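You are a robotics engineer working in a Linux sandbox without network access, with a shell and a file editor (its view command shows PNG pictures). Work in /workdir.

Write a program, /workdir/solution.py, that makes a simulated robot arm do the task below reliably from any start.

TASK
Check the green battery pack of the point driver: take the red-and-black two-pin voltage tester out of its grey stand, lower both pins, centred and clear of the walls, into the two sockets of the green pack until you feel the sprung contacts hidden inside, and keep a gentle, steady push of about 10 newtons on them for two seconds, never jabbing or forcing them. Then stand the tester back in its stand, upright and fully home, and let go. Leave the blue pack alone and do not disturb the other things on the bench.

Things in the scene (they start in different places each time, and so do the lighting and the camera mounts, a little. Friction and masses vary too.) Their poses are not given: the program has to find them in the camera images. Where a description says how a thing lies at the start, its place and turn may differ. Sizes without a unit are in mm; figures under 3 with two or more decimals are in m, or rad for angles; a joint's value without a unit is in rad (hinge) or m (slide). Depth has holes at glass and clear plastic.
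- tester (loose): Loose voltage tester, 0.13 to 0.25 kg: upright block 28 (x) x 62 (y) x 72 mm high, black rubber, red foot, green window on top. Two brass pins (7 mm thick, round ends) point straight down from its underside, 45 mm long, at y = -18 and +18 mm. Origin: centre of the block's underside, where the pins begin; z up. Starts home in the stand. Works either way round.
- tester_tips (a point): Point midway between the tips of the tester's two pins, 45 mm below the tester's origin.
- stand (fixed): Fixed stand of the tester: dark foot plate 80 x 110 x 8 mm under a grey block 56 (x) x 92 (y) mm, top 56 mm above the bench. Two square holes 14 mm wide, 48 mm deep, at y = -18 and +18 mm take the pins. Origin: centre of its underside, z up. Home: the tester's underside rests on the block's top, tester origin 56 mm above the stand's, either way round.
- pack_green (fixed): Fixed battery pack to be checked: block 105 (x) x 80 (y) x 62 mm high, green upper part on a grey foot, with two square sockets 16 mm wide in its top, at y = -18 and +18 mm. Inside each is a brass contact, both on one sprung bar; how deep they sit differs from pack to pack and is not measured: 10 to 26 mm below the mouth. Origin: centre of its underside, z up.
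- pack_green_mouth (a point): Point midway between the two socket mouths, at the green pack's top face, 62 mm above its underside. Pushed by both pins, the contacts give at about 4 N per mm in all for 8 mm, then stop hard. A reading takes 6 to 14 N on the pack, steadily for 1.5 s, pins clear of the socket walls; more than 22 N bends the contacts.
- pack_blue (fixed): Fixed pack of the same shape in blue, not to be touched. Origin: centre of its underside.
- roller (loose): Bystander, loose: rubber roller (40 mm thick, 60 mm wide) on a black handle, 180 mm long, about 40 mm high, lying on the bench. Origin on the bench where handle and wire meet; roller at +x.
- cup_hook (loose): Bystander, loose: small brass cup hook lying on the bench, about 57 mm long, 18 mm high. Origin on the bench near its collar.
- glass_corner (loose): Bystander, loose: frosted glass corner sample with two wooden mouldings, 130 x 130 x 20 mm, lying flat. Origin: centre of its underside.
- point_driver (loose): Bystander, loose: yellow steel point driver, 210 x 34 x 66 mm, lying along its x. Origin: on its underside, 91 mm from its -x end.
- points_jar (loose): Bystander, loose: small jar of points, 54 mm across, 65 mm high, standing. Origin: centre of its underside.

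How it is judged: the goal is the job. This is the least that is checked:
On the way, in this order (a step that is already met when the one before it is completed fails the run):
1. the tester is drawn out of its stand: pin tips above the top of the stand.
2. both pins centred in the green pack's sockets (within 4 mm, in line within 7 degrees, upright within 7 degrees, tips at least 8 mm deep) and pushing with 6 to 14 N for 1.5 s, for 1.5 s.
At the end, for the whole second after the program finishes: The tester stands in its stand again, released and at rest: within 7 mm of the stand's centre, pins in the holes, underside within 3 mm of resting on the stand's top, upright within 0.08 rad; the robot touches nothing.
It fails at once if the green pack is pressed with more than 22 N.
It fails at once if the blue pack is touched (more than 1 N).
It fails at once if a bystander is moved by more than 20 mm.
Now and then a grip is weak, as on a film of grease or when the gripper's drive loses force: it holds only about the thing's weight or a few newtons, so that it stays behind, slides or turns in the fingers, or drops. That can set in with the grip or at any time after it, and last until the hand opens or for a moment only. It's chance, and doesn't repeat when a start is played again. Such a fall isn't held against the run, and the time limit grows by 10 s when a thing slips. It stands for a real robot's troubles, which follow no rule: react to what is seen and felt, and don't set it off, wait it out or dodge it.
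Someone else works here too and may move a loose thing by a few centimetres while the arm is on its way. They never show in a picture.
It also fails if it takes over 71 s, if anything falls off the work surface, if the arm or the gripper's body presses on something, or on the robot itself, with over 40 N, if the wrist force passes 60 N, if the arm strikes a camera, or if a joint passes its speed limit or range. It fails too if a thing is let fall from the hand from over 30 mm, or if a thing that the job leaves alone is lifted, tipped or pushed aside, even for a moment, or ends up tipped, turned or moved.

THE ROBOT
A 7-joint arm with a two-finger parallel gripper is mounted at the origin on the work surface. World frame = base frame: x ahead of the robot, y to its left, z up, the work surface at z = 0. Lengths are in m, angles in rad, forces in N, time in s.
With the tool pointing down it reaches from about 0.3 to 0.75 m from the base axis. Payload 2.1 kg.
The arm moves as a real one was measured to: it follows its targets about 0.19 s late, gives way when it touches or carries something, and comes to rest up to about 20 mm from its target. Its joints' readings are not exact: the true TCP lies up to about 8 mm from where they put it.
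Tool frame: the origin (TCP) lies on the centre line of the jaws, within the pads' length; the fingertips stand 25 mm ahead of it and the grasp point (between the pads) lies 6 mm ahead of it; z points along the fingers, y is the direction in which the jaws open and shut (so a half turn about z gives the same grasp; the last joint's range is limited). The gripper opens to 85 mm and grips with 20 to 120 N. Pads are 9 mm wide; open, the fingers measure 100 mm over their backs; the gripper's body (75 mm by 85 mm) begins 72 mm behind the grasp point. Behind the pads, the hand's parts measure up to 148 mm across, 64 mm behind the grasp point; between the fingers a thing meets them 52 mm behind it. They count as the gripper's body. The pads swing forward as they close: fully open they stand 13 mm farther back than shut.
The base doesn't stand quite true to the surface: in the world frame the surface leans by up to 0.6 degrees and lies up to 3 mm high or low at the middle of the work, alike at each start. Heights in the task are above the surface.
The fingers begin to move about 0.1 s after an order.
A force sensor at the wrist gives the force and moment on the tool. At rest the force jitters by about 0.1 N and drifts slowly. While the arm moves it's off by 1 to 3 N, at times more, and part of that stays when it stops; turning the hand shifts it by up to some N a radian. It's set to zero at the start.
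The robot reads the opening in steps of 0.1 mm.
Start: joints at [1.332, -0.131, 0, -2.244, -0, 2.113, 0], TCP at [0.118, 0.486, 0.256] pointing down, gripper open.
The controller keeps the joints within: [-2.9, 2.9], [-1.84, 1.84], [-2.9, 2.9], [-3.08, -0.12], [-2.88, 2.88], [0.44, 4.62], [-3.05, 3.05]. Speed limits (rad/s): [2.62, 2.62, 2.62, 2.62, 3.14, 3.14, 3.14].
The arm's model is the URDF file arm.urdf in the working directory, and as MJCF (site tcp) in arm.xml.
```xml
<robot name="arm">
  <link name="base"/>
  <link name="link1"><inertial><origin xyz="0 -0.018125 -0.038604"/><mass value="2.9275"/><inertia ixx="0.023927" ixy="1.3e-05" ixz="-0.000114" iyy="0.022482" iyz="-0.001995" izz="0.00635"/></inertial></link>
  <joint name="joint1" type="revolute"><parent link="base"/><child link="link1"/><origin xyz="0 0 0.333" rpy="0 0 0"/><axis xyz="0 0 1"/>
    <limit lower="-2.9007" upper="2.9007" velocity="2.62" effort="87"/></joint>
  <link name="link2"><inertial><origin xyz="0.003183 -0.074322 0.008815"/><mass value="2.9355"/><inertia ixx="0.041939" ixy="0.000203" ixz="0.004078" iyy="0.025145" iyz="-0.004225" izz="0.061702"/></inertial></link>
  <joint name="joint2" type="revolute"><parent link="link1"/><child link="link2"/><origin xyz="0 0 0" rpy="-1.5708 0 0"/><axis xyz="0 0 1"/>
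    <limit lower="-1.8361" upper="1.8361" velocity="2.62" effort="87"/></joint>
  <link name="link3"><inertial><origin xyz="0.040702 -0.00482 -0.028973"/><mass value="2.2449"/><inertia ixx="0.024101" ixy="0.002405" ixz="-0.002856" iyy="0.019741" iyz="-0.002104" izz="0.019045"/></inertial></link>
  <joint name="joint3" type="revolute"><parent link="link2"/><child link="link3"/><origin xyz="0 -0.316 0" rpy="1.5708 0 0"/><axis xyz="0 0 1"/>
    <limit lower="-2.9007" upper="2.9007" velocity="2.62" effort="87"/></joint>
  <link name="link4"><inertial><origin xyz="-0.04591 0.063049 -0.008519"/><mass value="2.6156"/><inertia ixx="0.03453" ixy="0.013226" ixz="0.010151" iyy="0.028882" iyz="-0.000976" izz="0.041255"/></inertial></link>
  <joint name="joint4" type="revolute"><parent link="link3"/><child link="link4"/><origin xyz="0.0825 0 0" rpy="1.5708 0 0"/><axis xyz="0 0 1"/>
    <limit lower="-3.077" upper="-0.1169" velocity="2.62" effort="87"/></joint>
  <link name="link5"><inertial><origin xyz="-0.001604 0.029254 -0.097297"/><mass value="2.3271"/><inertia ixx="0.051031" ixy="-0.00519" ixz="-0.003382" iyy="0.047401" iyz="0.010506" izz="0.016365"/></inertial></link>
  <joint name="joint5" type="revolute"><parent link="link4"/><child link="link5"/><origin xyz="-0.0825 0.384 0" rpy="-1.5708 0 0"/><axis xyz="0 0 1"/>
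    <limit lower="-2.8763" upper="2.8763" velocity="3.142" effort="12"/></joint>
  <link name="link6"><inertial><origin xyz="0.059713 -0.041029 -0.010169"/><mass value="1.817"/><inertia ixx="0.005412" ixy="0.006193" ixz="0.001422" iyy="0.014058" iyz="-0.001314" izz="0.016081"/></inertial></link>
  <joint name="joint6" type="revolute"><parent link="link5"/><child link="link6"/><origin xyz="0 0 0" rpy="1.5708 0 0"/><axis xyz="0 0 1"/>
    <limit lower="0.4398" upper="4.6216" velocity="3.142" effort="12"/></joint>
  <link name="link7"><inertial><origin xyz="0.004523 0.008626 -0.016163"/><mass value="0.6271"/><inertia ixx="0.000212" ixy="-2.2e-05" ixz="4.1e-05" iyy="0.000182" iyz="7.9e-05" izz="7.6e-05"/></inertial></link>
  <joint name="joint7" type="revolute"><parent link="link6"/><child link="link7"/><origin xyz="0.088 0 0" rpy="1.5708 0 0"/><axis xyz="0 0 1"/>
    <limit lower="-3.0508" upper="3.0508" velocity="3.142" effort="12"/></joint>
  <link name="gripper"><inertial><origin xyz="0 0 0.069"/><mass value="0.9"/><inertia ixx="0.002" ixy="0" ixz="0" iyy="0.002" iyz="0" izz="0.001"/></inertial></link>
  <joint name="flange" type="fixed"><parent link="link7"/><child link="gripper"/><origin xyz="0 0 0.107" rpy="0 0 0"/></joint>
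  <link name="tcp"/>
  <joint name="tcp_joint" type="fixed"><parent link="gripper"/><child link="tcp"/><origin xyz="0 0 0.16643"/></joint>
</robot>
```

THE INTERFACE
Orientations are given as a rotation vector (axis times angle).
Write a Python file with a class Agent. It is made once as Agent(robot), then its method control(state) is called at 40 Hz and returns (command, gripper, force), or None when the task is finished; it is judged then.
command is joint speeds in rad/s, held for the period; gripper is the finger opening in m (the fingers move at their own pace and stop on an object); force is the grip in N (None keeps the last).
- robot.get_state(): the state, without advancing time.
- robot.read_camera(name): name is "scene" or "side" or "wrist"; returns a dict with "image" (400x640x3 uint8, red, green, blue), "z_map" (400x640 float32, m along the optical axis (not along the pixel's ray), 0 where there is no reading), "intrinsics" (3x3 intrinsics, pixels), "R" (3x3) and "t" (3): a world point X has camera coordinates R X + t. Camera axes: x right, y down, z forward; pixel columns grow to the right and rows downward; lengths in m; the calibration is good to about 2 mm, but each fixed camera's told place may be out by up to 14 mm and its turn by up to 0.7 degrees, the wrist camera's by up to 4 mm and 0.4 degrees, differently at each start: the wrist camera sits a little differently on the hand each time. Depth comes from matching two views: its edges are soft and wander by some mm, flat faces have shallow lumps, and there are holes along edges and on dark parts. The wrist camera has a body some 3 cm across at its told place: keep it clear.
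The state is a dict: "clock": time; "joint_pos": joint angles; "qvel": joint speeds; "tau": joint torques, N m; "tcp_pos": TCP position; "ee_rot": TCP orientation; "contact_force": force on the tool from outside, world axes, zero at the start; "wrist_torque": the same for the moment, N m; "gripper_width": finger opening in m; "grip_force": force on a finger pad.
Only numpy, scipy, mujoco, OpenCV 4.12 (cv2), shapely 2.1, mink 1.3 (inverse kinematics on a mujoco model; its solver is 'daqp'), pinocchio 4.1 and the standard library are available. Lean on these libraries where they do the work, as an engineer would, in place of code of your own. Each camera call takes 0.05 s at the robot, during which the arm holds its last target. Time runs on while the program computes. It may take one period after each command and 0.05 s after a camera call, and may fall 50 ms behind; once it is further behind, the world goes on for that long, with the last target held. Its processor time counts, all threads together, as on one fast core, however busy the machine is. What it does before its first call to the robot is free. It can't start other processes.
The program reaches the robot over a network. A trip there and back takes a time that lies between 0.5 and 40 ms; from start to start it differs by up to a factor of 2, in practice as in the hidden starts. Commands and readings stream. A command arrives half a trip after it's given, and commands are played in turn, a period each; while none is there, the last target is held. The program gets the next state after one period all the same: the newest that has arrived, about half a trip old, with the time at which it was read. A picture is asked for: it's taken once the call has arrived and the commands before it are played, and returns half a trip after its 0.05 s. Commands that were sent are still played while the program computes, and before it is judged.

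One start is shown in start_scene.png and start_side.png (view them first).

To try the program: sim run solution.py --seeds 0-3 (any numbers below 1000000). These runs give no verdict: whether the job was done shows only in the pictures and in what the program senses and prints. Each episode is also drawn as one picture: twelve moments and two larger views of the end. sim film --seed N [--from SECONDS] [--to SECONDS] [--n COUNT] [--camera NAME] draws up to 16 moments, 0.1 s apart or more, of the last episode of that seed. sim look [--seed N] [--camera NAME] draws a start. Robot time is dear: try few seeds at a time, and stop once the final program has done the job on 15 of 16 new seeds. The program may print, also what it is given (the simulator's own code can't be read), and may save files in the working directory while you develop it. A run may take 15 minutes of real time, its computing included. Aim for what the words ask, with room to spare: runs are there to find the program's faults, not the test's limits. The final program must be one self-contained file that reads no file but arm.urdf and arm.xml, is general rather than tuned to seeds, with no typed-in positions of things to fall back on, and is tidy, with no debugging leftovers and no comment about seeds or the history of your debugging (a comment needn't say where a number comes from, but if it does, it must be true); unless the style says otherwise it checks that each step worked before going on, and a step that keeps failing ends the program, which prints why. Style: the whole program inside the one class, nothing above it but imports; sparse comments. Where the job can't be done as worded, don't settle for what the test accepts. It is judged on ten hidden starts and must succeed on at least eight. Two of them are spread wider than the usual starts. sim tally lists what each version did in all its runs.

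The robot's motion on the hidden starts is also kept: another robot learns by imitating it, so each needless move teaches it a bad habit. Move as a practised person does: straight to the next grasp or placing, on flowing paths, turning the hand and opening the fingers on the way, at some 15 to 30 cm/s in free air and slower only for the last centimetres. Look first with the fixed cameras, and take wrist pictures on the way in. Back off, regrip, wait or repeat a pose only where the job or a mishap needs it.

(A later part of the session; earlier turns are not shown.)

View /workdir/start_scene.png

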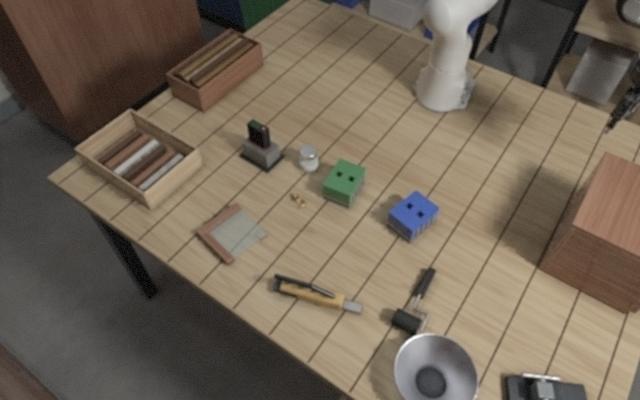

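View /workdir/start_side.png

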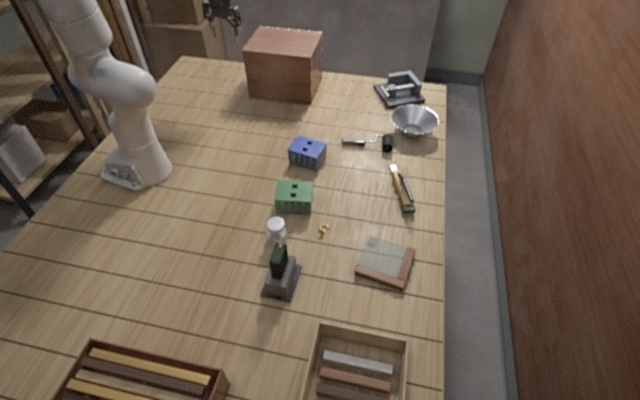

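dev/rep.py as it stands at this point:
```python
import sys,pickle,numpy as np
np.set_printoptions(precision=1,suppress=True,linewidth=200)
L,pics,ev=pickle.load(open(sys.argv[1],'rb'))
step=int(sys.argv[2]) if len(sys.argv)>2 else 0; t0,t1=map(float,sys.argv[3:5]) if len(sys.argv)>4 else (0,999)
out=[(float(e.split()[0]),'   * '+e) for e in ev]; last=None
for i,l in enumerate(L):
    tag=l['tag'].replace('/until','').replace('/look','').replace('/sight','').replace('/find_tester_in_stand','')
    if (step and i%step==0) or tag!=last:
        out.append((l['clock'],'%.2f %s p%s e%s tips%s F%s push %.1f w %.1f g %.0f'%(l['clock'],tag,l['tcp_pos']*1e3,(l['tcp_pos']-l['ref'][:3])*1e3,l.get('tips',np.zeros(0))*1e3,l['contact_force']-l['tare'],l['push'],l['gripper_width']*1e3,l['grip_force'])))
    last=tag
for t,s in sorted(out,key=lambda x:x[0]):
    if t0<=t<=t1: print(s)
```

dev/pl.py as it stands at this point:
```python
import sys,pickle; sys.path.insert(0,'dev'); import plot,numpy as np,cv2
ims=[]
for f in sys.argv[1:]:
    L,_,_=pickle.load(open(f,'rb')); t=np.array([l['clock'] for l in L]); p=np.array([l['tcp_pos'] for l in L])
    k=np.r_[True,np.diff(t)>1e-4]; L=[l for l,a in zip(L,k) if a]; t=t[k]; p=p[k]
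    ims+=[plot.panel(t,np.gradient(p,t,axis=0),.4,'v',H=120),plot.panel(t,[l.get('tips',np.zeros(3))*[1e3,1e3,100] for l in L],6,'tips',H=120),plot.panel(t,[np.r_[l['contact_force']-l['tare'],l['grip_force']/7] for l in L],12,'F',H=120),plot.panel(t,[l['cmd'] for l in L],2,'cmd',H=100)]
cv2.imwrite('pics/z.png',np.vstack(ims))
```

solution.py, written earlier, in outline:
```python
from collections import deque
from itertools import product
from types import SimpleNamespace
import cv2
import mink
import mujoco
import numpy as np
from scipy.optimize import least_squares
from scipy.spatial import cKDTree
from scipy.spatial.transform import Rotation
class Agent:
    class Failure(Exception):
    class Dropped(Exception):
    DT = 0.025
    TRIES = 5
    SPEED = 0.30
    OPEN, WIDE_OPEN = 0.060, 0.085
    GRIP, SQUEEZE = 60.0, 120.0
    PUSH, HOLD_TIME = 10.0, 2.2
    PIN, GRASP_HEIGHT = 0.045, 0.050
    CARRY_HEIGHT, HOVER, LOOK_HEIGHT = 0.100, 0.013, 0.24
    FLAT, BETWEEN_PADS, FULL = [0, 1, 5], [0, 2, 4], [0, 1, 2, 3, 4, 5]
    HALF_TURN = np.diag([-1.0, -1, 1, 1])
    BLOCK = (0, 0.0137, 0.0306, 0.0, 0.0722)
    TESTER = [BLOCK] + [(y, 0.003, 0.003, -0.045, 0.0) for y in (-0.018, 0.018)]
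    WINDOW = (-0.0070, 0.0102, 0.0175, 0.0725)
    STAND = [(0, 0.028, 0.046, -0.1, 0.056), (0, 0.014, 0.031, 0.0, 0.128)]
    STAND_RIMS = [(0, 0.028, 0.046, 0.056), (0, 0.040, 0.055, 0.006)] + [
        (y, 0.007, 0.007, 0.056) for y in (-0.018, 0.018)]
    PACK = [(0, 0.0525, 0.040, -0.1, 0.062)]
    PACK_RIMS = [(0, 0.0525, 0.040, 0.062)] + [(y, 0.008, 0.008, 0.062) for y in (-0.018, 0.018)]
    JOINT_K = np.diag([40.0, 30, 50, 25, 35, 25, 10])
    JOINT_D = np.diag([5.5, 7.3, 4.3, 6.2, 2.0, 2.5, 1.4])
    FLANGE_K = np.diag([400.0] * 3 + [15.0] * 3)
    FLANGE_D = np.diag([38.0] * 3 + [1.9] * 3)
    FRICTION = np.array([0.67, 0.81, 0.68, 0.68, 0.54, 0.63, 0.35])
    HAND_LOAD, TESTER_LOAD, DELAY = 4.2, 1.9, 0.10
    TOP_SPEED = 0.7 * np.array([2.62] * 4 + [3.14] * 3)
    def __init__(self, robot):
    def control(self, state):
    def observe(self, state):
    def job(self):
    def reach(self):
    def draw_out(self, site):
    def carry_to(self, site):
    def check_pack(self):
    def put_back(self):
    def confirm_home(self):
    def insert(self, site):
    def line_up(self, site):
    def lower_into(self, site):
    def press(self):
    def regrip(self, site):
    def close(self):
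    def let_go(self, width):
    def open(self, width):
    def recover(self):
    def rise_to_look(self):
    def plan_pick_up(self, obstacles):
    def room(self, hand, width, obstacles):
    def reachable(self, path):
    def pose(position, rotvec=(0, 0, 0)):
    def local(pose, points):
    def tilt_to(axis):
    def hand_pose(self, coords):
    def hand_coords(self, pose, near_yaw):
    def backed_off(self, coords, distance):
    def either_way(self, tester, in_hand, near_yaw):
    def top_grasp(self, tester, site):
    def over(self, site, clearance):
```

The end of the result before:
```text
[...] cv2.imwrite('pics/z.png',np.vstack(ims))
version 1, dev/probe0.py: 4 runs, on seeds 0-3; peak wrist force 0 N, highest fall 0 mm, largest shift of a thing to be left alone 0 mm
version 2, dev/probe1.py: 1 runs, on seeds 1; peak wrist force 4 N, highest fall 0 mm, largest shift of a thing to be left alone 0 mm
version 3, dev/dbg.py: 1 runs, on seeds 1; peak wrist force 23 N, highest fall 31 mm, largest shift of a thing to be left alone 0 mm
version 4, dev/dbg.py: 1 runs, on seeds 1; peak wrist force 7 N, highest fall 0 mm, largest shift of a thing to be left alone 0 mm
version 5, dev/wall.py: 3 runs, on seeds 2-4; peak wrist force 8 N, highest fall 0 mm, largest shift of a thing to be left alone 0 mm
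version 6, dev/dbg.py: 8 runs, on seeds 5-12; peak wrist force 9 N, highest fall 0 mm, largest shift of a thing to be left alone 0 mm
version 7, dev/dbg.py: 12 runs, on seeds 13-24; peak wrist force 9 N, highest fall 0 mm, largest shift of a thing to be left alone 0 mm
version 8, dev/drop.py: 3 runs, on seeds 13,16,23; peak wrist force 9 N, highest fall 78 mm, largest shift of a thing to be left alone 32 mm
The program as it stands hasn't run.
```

```bash
cd /workdir && sim run dev/dbg.py --seeds 25-28 | grep -v drawn; sim run dev/dbg.py --seeds 19 | grep -v drawn; ls; ls -t *.png | head
```

```text
seed 25: ran (18.47 s, 0.16 s of it while the program computed)
  peaks (forces smoothed over 0.04 s; joint_speed as a share of its limit): {'wrist_N': 8.55, 'joint_speed': 0.3}
  printed:
    The pack is checked and the tester is back in its stand.
    /workdir/data/run_217489_16259.pkl
    stand maxoff [1.7 2.2] depth -46.2 green pack maxoff [4.2 1. ] depth -17.7 Fmax 10.5 grip min 59 stand [437.2 299.   -7.3] pack [432.5  30.4  12.8]
    17.09 tester True [175, 31] [ 1.5 -0.3 56.   0.   0.  -2.1]
seed 26: ran (19.92 s, 0.14 s of it while the program computed)
  peaks (forces smoothed over 0.04 s; joint_speed as a share of its limit): {'wrist_N': 9.0, 'joint_speed': 0.29}
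  printed:
    The pack is checked and the tester is back in its stand.
    /workdir/data/run_217495_16263.pkl
    stand maxoff [1.3 1. ] depth -45.7 green pack maxoff [1.7 1.6] depth -24.5 Fmax 10.1 grip min 59 stand [644.5  49.   10.3] pack [499.3 288.1 -15.9]
    18.56 tester True [157, 35] [ 1.3 -1.  56.   0.   0.  -1.5]
seed 27: ran (22.73 s, 0.16 s of it while the program computed)
  peaks (forces smoothed over 0.04 s; joint_speed as a share of its limit): {'wrist_N': 8.04, 'joint_speed': 0.41}
  printed:
    The pack is checked and the tester is back in its stand.
    /workdir/data/run_217497_16261.pkl
    stand maxoff [2.  1.7] depth -45.0 green pack maxoff [1.3 1.2] depth -24.8 Fmax 10.1 grip min 59 stand [ 490.3 -403.5   -9.4] pack [581.9 114.6 -14. ]
    21.38 tester True [186, 38] [ 0.3 -1.2 56.   0.   0.  -0.3]
seed 28: ran (19.46 s, 0.14 s of it while the program computed)
  peaks (forces smoothed over 0.04 s; joint_speed as a share of its limit): {'wrist_N': 7.83, 'joint_speed': 0.28}
  printed:
    The pack is checked and the tester is back in its stand.
    /workdir/data/run_217490_16262.pkl
    stand maxoff [3.3 1.6] depth -45.2 green pack maxoff [1.6 1. ] depth -21.0 Fmax 10.1 grip min 59 stand [527.3  -7.3 -24.5] pack [537.5 269.7  20.2]
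    18.11 tester True [168, 27] [ 2.4 -0.1 56.   0.   0.  -0.8]
4 run
seed 19: ran (19.32 s, 0.13 s of it while the program computed)
  peaks (forces smoothed over 0.04 s; joint_speed as a share of its limit): {'wrist_N': 8.78, 'joint_speed': 0.27}
  printed:
    The pack is checked and the tester is back in its stand.
    /workdir/data/run_217551_22441.pkl
    stand maxoff [3.3 2.3] depth -46.0 green pack maxoff [2.  1.3] depth -20.1 Fmax 10.1 grip min 59 stand [585.5  -4.2 -23.2] pack [534.2 246.    1.2]
    18.02 tester True [148, 35] [ 0.9 -0.1 56.   0.   0.   0.3]
1 run
arm.urdf
arm.xml
data
dev
pics
solution.py
start_scene.png
start_side.png
start_scene.png
start_side.png
```

```bash
cd /workdir && python dev/rep.py data/run_217489_16259.pkl 4 5 14; python dev/pl.py data/run_217489_16259.pkl data/run_217490_16262.pkl
```

View /workdir/pics/z.png

```text
   * 5.01 held False jaw 2.0 [42] [   0.4    1.9   53.9 -179.5   -0.3   91.5] [ 0.8  1.7 98.9]
5.08 carry_to p[429.7 203.  201.6] e[ 3.8 27.6  2.1] tips[ 10.5 -94.8  41.6] F[-0.1 -2.1 -2. ] push 0.0 w 26.3 g 59
5.18 carry_to p[428.4 179.9 201.8] e[ 3.6 29.1  2.4] tips[  12.  -117.9   41.8] F[-1.5  0.8 -1.5] push 0.0 w 26.3 g 59
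5.28 carry_to p[427.1 156.3 201.8] e[ 3.4 30.1  2.5] tips[ 37.  116.8  41. ] F[-0.2  0.3 -0.2] push 0.0 w 26.3 g 59
5.38 carry_to p[426.1 131.4 201.6] e[ 3.6 29.7  2.5] tips[30.2 92.7 40.8] F[ 1.4  0.6 -2. ] push 0.0 w 26.3 g 59
5.48 carry_to p[425.2 106.  201.5] e[ 3.8 28.2  2.5] tips[23.5 68.3 40.7] F[ 1.1 -1.5 -3.1] push 0.0 w 26.3 g 59
5.58 carry_to p[424.3  81.5 201.5] e[ 3.9 24.   2.5] tips[16.9 44.7 40.6] F[-0.7 -1.3 -2.3] push 0.0 w 26.3 g 59
5.66 check_pack/insert/line_up p[423.7  65.2 201.4] e[ 4.  26.1  2.5] tips[ 0.9 24.1 35.4] F[-0.3 -0.7 -0.5] push 0.0 w 26.3 g 59
   * 5.72 held False jaw 2.0 [42] [   0.3    2.    53.9 -179.6   -0.2   91.6] [ 0.6  1.9 98.8]
   * 5.72 site green pack True [131] [433.9  30.4   5.4  -0.7  -1.5  12.9] d [12.5 -4.2  5.4] tips [ 0.9 24.1 35.4]
5.74 check_pack/insert/line_up p[423.1  50.4 201.3] e[ 3.4 13.   2.6] tips[-0.2 20.2 35.4] F[ 0.2 -1.4 -1.3] push 0.0 w 26.3 g 59
5.84 check_pack/insert/line_up p[422.6  38.9 201.2] e[1.7 5.2 6.1] tips[-3.3  9.1 35.2] F[-1.1 -0.9 -1.2] push 0.0 w 26.3 g 59
5.94 check_pack/insert/line_up p[422.3  33.8 198.9] e[-1.8  1.6 12. ] tips[-5.   4.2 32.8] F[-0.4 -0.1 -1. ] push 0.0 w 26.3 g 59
6.02 check_pack/insert/lower_into/wait p[424.   32.8 194.1] e[-2.8  1.7 14.4] tips[ 0.1  2.6 22.9] F[-0.7  0.5 -1.4] push 0.0 w 26.3 g 59
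   * 6.08 held False jaw 2.0 [44] [   0.3    2.1   53.9 -179.6   -0.1   91.6] [ 0.6  2.  98.9]
   * 6.08 site green pack True [99] [433.9  29.9   5.2  -0.7  -1.4  13. ] d [-0.  -0.5 -0.2] tips [ 0.1  2.6 22.9]
6.11 check_pack/insert/lower_into/wait p[427.3  32.6 187. ] e[0.3 1.5 7.7] tips[ 1.1  2.3 21.1] F[-0.7  0.3 -2.4] push 0.0 w 26.3 g 59
6.21 check_pack/insert/lower_into/wait p[429.   32.4 182.7] e[2.  1.4 3.6] tips[ 3.1  1.5 16.8] F[-0.2  0.2 -2.1] push 0.0 w 26.3 g 59
6.23 check_pack/insert/lower_into p[429.1  32.3 182.3] e[2.1 1.4 3.3] tips[ 3.1  1.4 16.4] F[ 0.4  0.2 -0.4] push 0.0 w 26.3 g 59
6.31 check_pack/insert/lower_into p[429.   32.1 182.2] e[2.  1.3 3.5] tips[ 2.9  1.1 16.2] F[-0.  -0.   0.2] push 0.0 w 26.3 g 59
6.41 check_pack/insert/lower_into p[428.6  31.6 181.5] e[1.6 0.9 5.2] tips[ 2.3  0.7 15.6] F[ 0.1 -0.1  0.2] push 0.0 w 26.3 g 59
6.51 check_pack/insert/lower_into p[428.2  31.1 179.1] e[1.3 0.4 5.8] tips[ 1.6  0.3 13.2] F[ 0.4 -0.5  0.3] push 0.0 w 26.3 g 59
6.61 check_pack/insert/lower_into p[428.2  30.9 175.5] e[1.2 0.3 5.2] tips[1.4 0.2 9.6] F[-0.  -0.5 -0.5] push 0.0 w 26.3 g 59
6.71 check_pack/insert/lower_into p[428.1  31.  172.1] e[1.1 0.3 4.8] tips[1.2 0.3 6.1] F[ 0.  -0.2  0.3] push 0.0 w 26.3 g 59
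6.81 check_pack/insert/lower_into p[428.   31.  168.9] e[1.  0.3 4.6] tips[1.  0.4 3. ] F[-0.2  0.4 -0.1] push 0.0 w 26.3 g 59
6.91 check_pack/insert/lower_into p[428.   31.  165.9] e[1.  0.3 4.6] tips[ 0.9  0.4 -0. ] F[-0.3 -0.2 -0.2] push 0.0 w 26.3 g 59
7.01 check_pack/insert/lower_into p[427.9  31.  162.9] e[0.9 0.3 4.4] tips[ 0.8  0.5 -3. ] F[0.  0.1 0.1] push 0.0 w 26.3 g 59
7.11 check_pack/insert/lower_into p[427.8  31.  160.1] e[0.9 0.3 3.7] tips[ 0.6  0.5 -5.9] F[ 0.   0.1 -0.2] push 0.0 w 26.3 g 59
7.21 check_pack/insert/lower_into p[427.8  31.  157.6] e[0.8 0.3 2.9] tips[ 0.5  0.6 -8.3] F[0.7 0.1 0.2] push 0.0 w 26.3 g 59
7.31 check_pack/insert/lower_into p[427.7  30.9 155.9] e[0.7 0.3 2.4] tips[  0.3   0.5 -10. ] F[0.4 0.3 0.2] push 0.0 w 26.3 g 59
7.41 check_pack/insert/lower_into p[427.7  30.8 154.5] e[0.7 0.2 2.3] tips[  0.2   0.5 -11.4] F[-0.2 -0.2 -0.1] push 0.0 w 26.3 g 59
7.51 check_pack/insert/lower_into p[427.6  30.8 153.1] e[0.6 0.1 2.2] tips[  0.1   0.4 -12.8] F[ 0.1  0.3 -0.1] push 0.0 w 26.3 g 59
7.61 check_pack/insert/lower_into p[427.5  30.8 151.7] e[0.5 0.1 2.1] tips[ -0.    0.5 -14.2] F[ 0.2 -0.2 -0.3] push 0.0 w 26.3 g 59
7.71 check_pack/insert/lower_into p[427.6  30.8 150.6] e[0.6 0.2 2.3] tips[  0.    0.5 -15.3] F[-0.2  0.   1.5] push 0.0 w 26.3 g 59
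7.81 check_pack/insert/lower_into p[427.8  30.8 150.5] e[0.8 0.1 3.5] tips[  0.3   0.4 -15.4] F[-0.3  0.1  2.3] push 0.0 w 26.3 g 59
7.91 check_pack/insert/lower_into p[428.   30.8 150.2] e[1.  0.2 4.8] tips[  0.6   0.4 -15.7] F[-0.6 -0.3  3.3] push 0.0 w 26.3 g 59
7.93 check_pack/press p[427.9  30.8 150.1] e[1.  0.2 5.3] tips[  4.2  -0.6 -15.9] F[-0.5 -0.3  3.8] push 2.4 w 26.3 g 59
   * 7.99 held False jaw 2.0 [55] [   0.1    2.1   53.8 -179.7   -0.1   91.6] [ 0.4  2.  98.8]
   * 7.99 site green pack True [62] [430.3  29.9   4.9  -0.7  -1.4  13. ] d [-3.6 -0.  -0.3] tips [  4.2  -0.6 -15.9]
8.07 check_pack/press p[427.9  30.8 149.5] e[0.9 0.1 4.9] tips[  4.2  -0.6 -16.2] F[-1.2  0.1  5.5] push 3.2 w 26.3 g 60
8.17 check_pack/press p[427.9  30.8 149.5] e[0.9 0.1 4.9] tips[  4.2  -0.6 -16.2] F[-0.8 -0.   5.7] push 4.3 w 26.3 g 60
8.27 check_pack/press p[427.8  30.8 149.4] e[0.8 0.2 4.9] tips[  4.   -0.6 -16.2] F[0.1 0.2 5.9] push 5.3 w 26.3 g 60
8.37 check_pack/press p[427.7  30.8 149.4] e[0.7 0.2 4.8] tips[  3.9  -0.5 -16.3] F[0.5 0.1 5.8] push 6.4 w 26.3 g 60
8.47 check_pack/press p[427.6  30.8 149.2] e[0.6 0.2 4.7] tips[  3.8  -0.5 -16.4] F[1.  0.1 6.4] push 7.4 w 26.3 g 60
8.57 check_pack/press p[427.5  30.8 149. ] e[0.5 0.2 4.4] tips[  3.7  -0.5 -16.7] F[1.4 0.3 7. ] push 8.2 w 26.3 g 60
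8.67 check_pack/press p[427.5  30.8 148.9] e[0.5 0.2 4.3] tips[  3.6  -0.5 -16.8] F[1.6 0.3 7.6] push 8.9 w 26.3 g 60
8.77 check_pack/press p[427.4  30.8 148.7] e[0.4 0.2 4.1] tips[  3.4  -0.4 -17. ] F[2.  0.3 8. ] push 9.4 w 26.3 g 60
8.87 check_pack/press p[427.3  30.8 148.5] e[0.3 0.2 4. ] tips[  3.4  -0.4 -17.1] F[2.3 0.2 8.6] push 9.9 w 26.3 g 60
8.97 check_pack/press p[427.3  30.8 148.4] e[0.3 0.2 3.9] tips[  3.3  -0.4 -17.2] F[2.4 0.1 8.7] push 10.2 w 26.3 g 60
9.07 check_pack/press p[427.2  30.8 148.3] e[0.2 0.1 3.8] tips[  3.2  -0.4 -17.3] F[2.1 0.2 9.2] push 10.5 w 26.3 g 60
9.17 check_pack/press p[427.2  30.8 148.2] e[0.2 0.1 3.7] tips[  3.1  -0.4 -17.4] F[2.3 0.1 9.6] push 10.6 w 26.3 g 60
9.27 check_pack/press p[427.2  30.8 148.2] e[0.2 0.2 3.7] tips[  3.1  -0.4 -17.4] F[2.4 0.1 9.6] push 10.7 w 26.3 g 60
9.37 check_pack/press p[427.2  30.8 148.2] e[0.2 0.2 3.6] tips[  3.1  -0.4 -17.5] F[2.4 0.1 9.8] push 10.8 w 26.3 g 60
9.47 check_pack/press p[427.2  30.8 148.2] e[0.2 0.1 3.6] tips[  3.1  -0.4 -17.5] F[2.5 0.3 9.8] push 10.9 w 26.3 g 60
9.57 check_pack/press p[427.2  30.8 148.2] e[0.2 0.2 3.6] tips[  3.1  -0.4 -17.5] F[2.6 0.1 9.8] push 11.0 w 26.3 g 60
9.67 check_pack/press p[427.1  30.8 148.1] e[0.2 0.2 3.6] tips[  3.1  -0.4 -17.5] F[2.4 0.2 9.8] push 11.0 w 26.3 g 60
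9.77 check_pack/press p[427.1  30.8 148.1] e[0.2 0.1 3.6] tips[  3.1  -0.4 -17.5] F[2.5 0.1 9.8] push 11.1 w 26.3 g 60
9.87 check_pack/press p[427.1  30.8 148.1] e[0.2 0.2 3.6] tips[  3.1  -0.4 -17.5] F[2.6 0.2 9.9] push 11.1 w 26.3 g 60
9.97 check_pack/press p[427.1  30.8 148.1] e[0.1 0.2 3.5] tips[  3.1  -0.4 -17.6] F[2.7 0.2 9.7] push 11.2 w 26.3 g 60
10.07 check_pack/press p[427.1  30.8 148.1] e[0.1 0.2 3.5] tips[  3.   -0.4 -17.6] F[2.7 0.3 9.8] push 11.2 w 26.3 g 60
10.17 check_pack/press p[427.1  30.8 148. ] e[0.1 0.1 3.4] tips[  3.   -0.4 -17.7] F[ 2.1  0.2 10.1] push 11.2 w 26.3 g 60
10.27 check_pack/press p[427.1  30.8 148. ] e[0.1 0.1 3.4] tips[  3.   -0.4 -17.7] F[ 2.1  0.2 10.4] push 11.2 w 26.3 g 60
10.37 check_pack/press p[427.1  30.8 148. ] e[0.1 0.1 3.4] tips[  3.   -0.4 -17.7] F[ 2.1  0.3 10.4] push 11.1 w 26.3 g 60
10.47 check_pack/press p[427.1  30.8 148. ] e[0.1 0.1 3.4] tips[  3.   -0.4 -17.7] F[ 2.   0.3 10.4] push 11.0 w 26.3 g 60
10.57 check_pack/press p[427.1  30.8 148. ] e[0.1 0.1 3.4] tips[  3.   -0.4 -17.7] F[ 2.1  0.2 10.2] push 10.9 w 26.3 g 60
10.67 check_pack/press p[427.1  30.8 148. ] e[0.1 0.1 3.4] tips[  3.   -0.4 -17.7] F[ 2.   0.2 10.4] push 10.9 w 26.3 g 60
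10.77 check_pack/press p[427.1  30.8 148. ] e[0.1 0.1 3.4] tips[  3.   -0.4 -17.7] F[ 2.   0.3 10.2] push 10.8 w 26.3 g 60
10.87 check_pack/press p[427.1  30.8 148. ] e[0.1 0.1 3.4] tips[  3.   -0.4 -17.7] F[ 2.1  0.2 10.3] push 10.7 w 26.3 g 60
10.97 check_pack/press p[427.1  30.8 147.9] e[0.1 0.1 3.4] tips[  2.9  -0.4 -17.7] F[ 2.   0.4 10.3] push 10.6 w 26.3 g 60
11.07 check_pack/press p[427.1  30.8 148. ] e[0.1 0.1 3.4] tips[  3.   -0.4 -17.7] F[ 2.1  0.4 10.2] push 10.6 w 26.3 g 60
   * 11.15 held False jaw 2.0 [50] [   0.     2.2   53.8 -179.8   -0.    91.6] [ 0.2  2.2 98.8]
   * 11.15 site green pack True [82] [432.5  30.4   4.7  -0.7  -1.4  12.8] d [ 2.2  0.6 -0.2] tips [  0.7  -0.7 -17.5]
11.22 check_pack/press p[427.1  30.8 148. ] e[0.1 0.2 3.4] tips[  0.8  -0.6 -17.4] F[ 2.1  0.4 10.3] push 7.6 w 26.3 g 60
11.32 check_pack/press p[427.1  30.8 148. ] e[0.1 0.1 3.4] tips[  0.7  -0.7 -17.4] F[ 1.9  0.5 10. ] push 4.6 w 26.3 g 60
11.43 check_pack/press p[427.3  30.8 148.2] e[0.4 0.1 3.6] tips[  1.   -0.7 -17.3] F[0.5 0.2 9.9] push 1.6 w 26.3 g 60
11.53 draw_out p[427.5  30.8 148.5] e[0.6 0.1 3.9] tips[  1.3  -0.8 -16.9] F[-0.7 -0.2  8.7] push 0.0 w 26.3 g 60
11.62 draw_out p[427.8  30.8 149. ] e[0.8 0.1 3.7] tips[  1.6  -0.9 -16.4] F[-0.9 -0.   7.4] push 0.0 w 26.3 g 60
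11.72 draw_out p[427.8  30.8 149.1] e[ 0.8  0.2 -0. ] tips[  1.7  -0.9 -16.3] F[-0.4 -0.1  6.6] push 0.0 w 26.3 g 60
11.82 draw_out p[427.6  30.8 150.7] e[ 0.7  0.2 -6.1] tips[  1.6  -0.9 -14.7] F[1.  0.6 1. ] push 0.0 w 26.3 g 59
11.93 draw_out p[426.   30.5 154.6] e[ -1.   -0.1 -13. ] tips[ -0.7  -0.8 -10.8] F[ 0.8 -0.1 -1.1] push 0.0 w 26.3 g 59
12.03 draw_out p[425.7  30.3 162.8] e[ -1.3  -0.3 -16.5] tips[-1.1 -1.  -2.6] F[ 0.5  0.1 -1. ] push 0.0 w 26.3 g 59
12.07 carry_to/wait p[426.3  30.3 168.7] e[ -0.7  -0.4 -20.8] tips[ 0.7 -1.5 10.7] F[ 0.1 -0.  -0.6] push 0.0 w 26.3 g 59
   * 12.13 held False jaw 2.0 [41] [   0.2    2.2   53.8 -179.7   -0.1   91.6] [ 0.4  2.1 98.8]
12.18 carry_to/wait p[427.5  30.1 182.6] e[  0.5  -0.8 -10.7] tips[ 1.3 -1.8 17.1] F[1.3 0.8 0.2] push 0.0 w 26.3 g 59
12.28 carry_to/wait p[428.   30.  193.2] e[ 1.  -4.  -4.9] tips[ 2.3 -2.2 27.7] F[-0.3  0.2  0.7] push 0.0 w 26.3 g 59
12.38 carry_to/wait p[427.7  31.1 198.9] e[  0.6 -11.6  -0.7] tips[ 2.5 -1.1 33.4] F[ 0.6 -0.9  0. ] push 0.0 w 26.3 g 59
12.48 carry_to/wait p[427.7  38.  200.6] e[  0.4 -20.2   0.7] tips[ 4.1  5.6 35.2] F[ 0.6 -1.9  0.4] push 0.0 w 26.3 g 59
12.58 carry_to/wait p[428.   52.8 201.2] e[  0.4 -26.7   0.9] tips[ 7.9 19.9 35.8] F[-0.2 -2.4  0.4] push 0.0 w 26.3 g 59
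12.68 carry_to/wait p[428.6  74.  201.8] e[  0.7 -29.7   1.1] tips[13.4 40.5 36.6] F[ 0.4 -0.8 -0.5] push 0.0 w 26.3 g 59
12.73 carry_to p[428.7  86.1 202.2] e[  0.6 -35.9   1.2] tips[16.1 52.3 37.1] F[ 1.1 -0.4 -0.3] push 0.0 w 26.3 g 59
   * 12.82 held False jaw 2.0 [41] [   0.2    2.2   53.8 -179.7   -0.    91.7] [ 0.5  2.2 98.8]
12.84 carry_to p[428.9 113.1 202.9] e[  0.4 -33.5   1.6] tips[22.2 78.8 38. ] F[ 1.8 -1.7  0.5] push 0.0 w 26.3 g 59
12.94 carry_to p[429.3 137.6 203.6] e[  0.5 -33.5   1.8] tips[ 28.1 102.6  38.8] F[-1.   0.   0.1] push 0.0 w 26.3 g 59
13.04 carry_to p[429.8 163.3 204.2] e[  0.7 -32.3   2.1] tips[ 34.3 127.6  39.6] F[-0.6 -0.3  0.7] push 0.0 w 26.3 g 59
13.14 carry_to p[430.  189.6 204.8] e[  0.6 -30.5   2.2] tips[  13.8 -108.4   44.8] F[ 0.3  0.2 -1.2] push 0.0 w 26.3 g 59
13.24 carry_to p[430.3 214.5 205.2] e[  0.6 -30.    2.2] tips[ 10.9 -83.7  45.2] F[ 0.2  1.4 -0.1] push 0.0 w 26.3 g 59
13.34 carry_to p[430.8 238.3 205.6] e[  0.8 -28.4   2.2] tips[  8.4 -59.9  45.6] F[ 0.5 -0.2  1.5] push 0.0 w 26.3 g 59
13.44 carry_to p[431.3 261.  206.2] e[  1.  -26.1   2.5] tips[  6.1 -37.3  46.2] F[0.2 0.7 0.7] push 0.0 w 26.3 g 59
13.47 put_back/line_up p[431.3 266.2 206.3] e[  1.  -26.1   2.6] tips[  3.3 -19.4  46.7] F[0.6 1.  0.3] push 0.0 w 26.3 g 59
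   * 13.53 held False jaw 2.0 [48] [   0.3    2.1   53.8 -179.6   -0.1   91.6] [ 0.7  2.  98.8]
   * 13.53 site stand True [118] [438.4 298.2   5.3   0.1  -1.5  -7.4] d [ 0.8 -0.5  0.1] tips [  3.3 -19.4  46.7]
13.61 put_back/line_up p[431.4 289.  207. ] e[ 1.  -8.1  4. ] tips[ 1.8 -9.  47. ] F[-0.2  1.6  0.4] push 0.0 w 26.3 g 59
13.71 put_back/line_up p[431.6 296.7 206.7] e[ 0.9 -2.4  8.3] tips[ 1.  -1.4 46.7] F[-0.2  1.4  0.6] push 0.0 w 26.3 g 59
13.81 put_back/line_up p[431.5 298.6 203.1] e[ 0.4 -0.3 13.4] tips[ 0.4  0.4 43.1] F[-0.6 -0.2  0.8] push 0.0 w 26.3 g 59
13.91 put_back/line_up p[432.4 299.4 195.3] e[ 0.9  0.6 15. ] tips[ 1.1  1.4 35.3] F[-0.3 -0.5 -0. ] push 0.0 w 26.3 g 59
```

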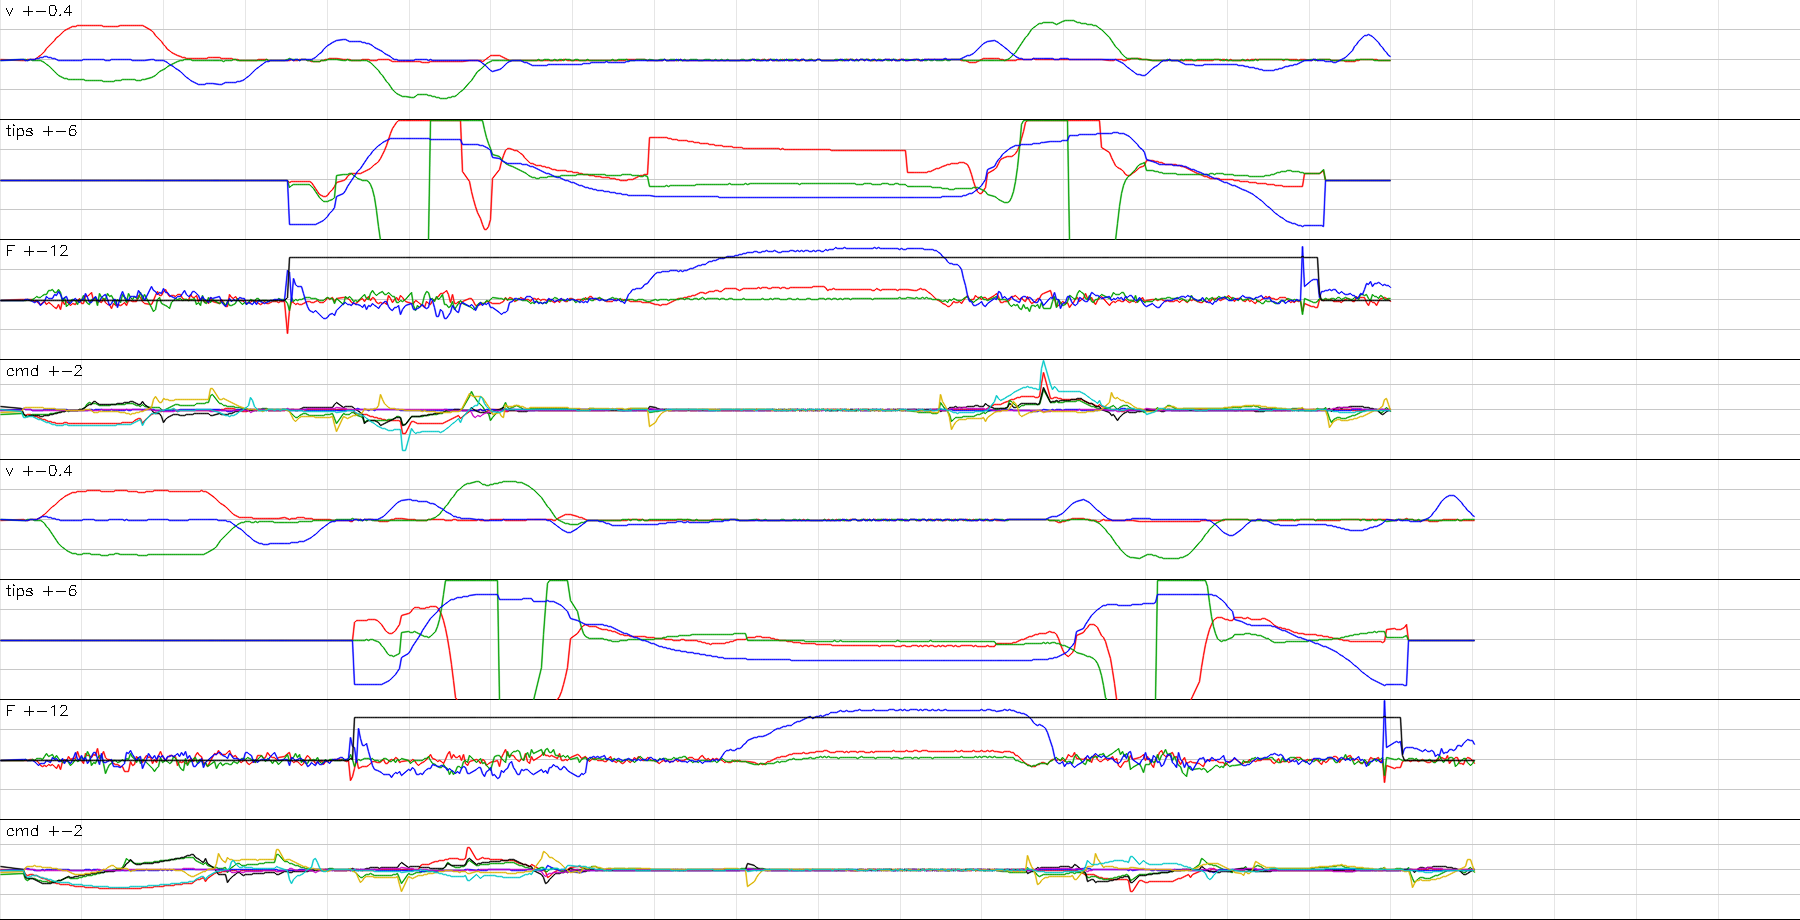

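```bash
cd /workdir && cat dev/pv.py; cat > dev/fs.py <<'E'
import sys,pickle,re,glob,os; sys.path.insert(0,'/workdir'); import solution,numpy as np,cv2
from scipy.spatial.transform import Rotation as Ro
np.set_printoptions(precision=1,suppress=True,linewidth=200)
class R:
    def read_camera(s,n): return s.p
r=R(); a=solution.Agent(r)
for f in sys.argv[1:]:
    L,pics,ev=pickle.load(open(f,'rb'))
    W=[p for p in pics if p['name']=='wrist']
    prev={}
    for e in ev:
        m=re.match(r'(\S+) site (stand|green pack) (\w+) \[(.*?)\] \[(.*?)\]',e)
        if not m: continue
        t=float(m[1]); site=a.stand if m[2]=='stand' else a.pack
        v=np.array(m[5].split(),float); T=np.eye(4); T[:3,3]=v[:3]/1e3; T[:3,:3]=Ro.from_euler('xyz',v[3:],True).as_matrix()
        r.p=min(W,key=lambda p:abs(p['st']['clock']+.06-t))
        if m[2] in prev:
            view=a.snapshot('wrist',3); site.pose=prev[m[2]]
            p0=a.on_bench(view,site.pose)
            p1,s1=a.fit_edges(view,p0,site.outline,a.FLAT)
            d=lambda p:np.r_[a.local(p0,p[:3,3])[:2]*1e3,np.degrees(np.arctan2((p0[:3,:3].T@p[:3,:3])[1,0],1))]
            if np.abs(d(T)-d(p1)).max()>.6: print(f[-12:],t,m[2],'cloud+edges',m[4],d(T),'edges only',s1,d(p1))
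            if s1>int(m[4] or 0): T=p1
        prev[m[2]]=T
E
OMP_NUM_THREADS=1 python dev/fs.py $(ls -t data/run_*.pkl | head -28)
```

```text
import sys,pickle,numpy as np,cv2
L,pics,ev=pickle.load(open(sys.argv[1],'rb')); w=[p for p in pics if p['name']=='wrist'][1:]
if len(sys.argv)>2: w=w[int(sys.argv[2]):int(sys.argv[3])]
ims=[]
for p in w:
    im=cv2.resize(p['image'][60:380,170:450,::-1],None,fx=1.4,fy=1.4,interpolation=cv2.INTER_CUBIC); im=(255*(im/255.)**.7).astype(np.uint8); cv2.putText(im,'%.2f'%p['st']['clock'],(5,20),0,.7,(0,0,255),2); ims.append(im)
while len(ims)%4: ims.append(ims[0]*0)
cv2.imwrite('pics/w.png',np.vstack([np.hstack(ims[i:i+4]) for i in range(0,len(ims),4)]))
51_22441.pkl 14.5 stand cloud+edges 150 [0.4 0.1 0.2] edges only 152 [ 0.5 -1.3  0.1]
89_16259.pkl 7.99 green pack cloud+edges 62 [-3.5  0.8  0. ] edges only 85 [-0.7  0.8 -0.1]
86_10566.pkl 8.07 stand cloud+edges  [-0. -0.  0.] edges only 14 [ 3.8 -2.7 -0.9]
86_10566.pkl 16.62 stand cloud+edges 116 [-8.3  2.4  0.6] edges only 63 [0.7 2.6 0.9]
86_10566.pkl 22.98 stand cloud+edges 113 [ 8.9 -0.1 -0.3] edges only 86 [ 4.9 -0.1  0.2]
12_31588.pkl 16.11 stand cloud+edges  [-0. -0.  0.] edges only 89 [ 0.3 -1.1  0.1]
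611_9398.pkl 10.03 green pack cloud+edges 65 [0.6 0.1 0.2] edges only 64 [-0.2  0.1  0.2]
611_9398.pkl 10.62 green pack cloud+edges 66 [-1.1  0.   0.1] edges only 74 [-0.4  0.1 -0. ]
```

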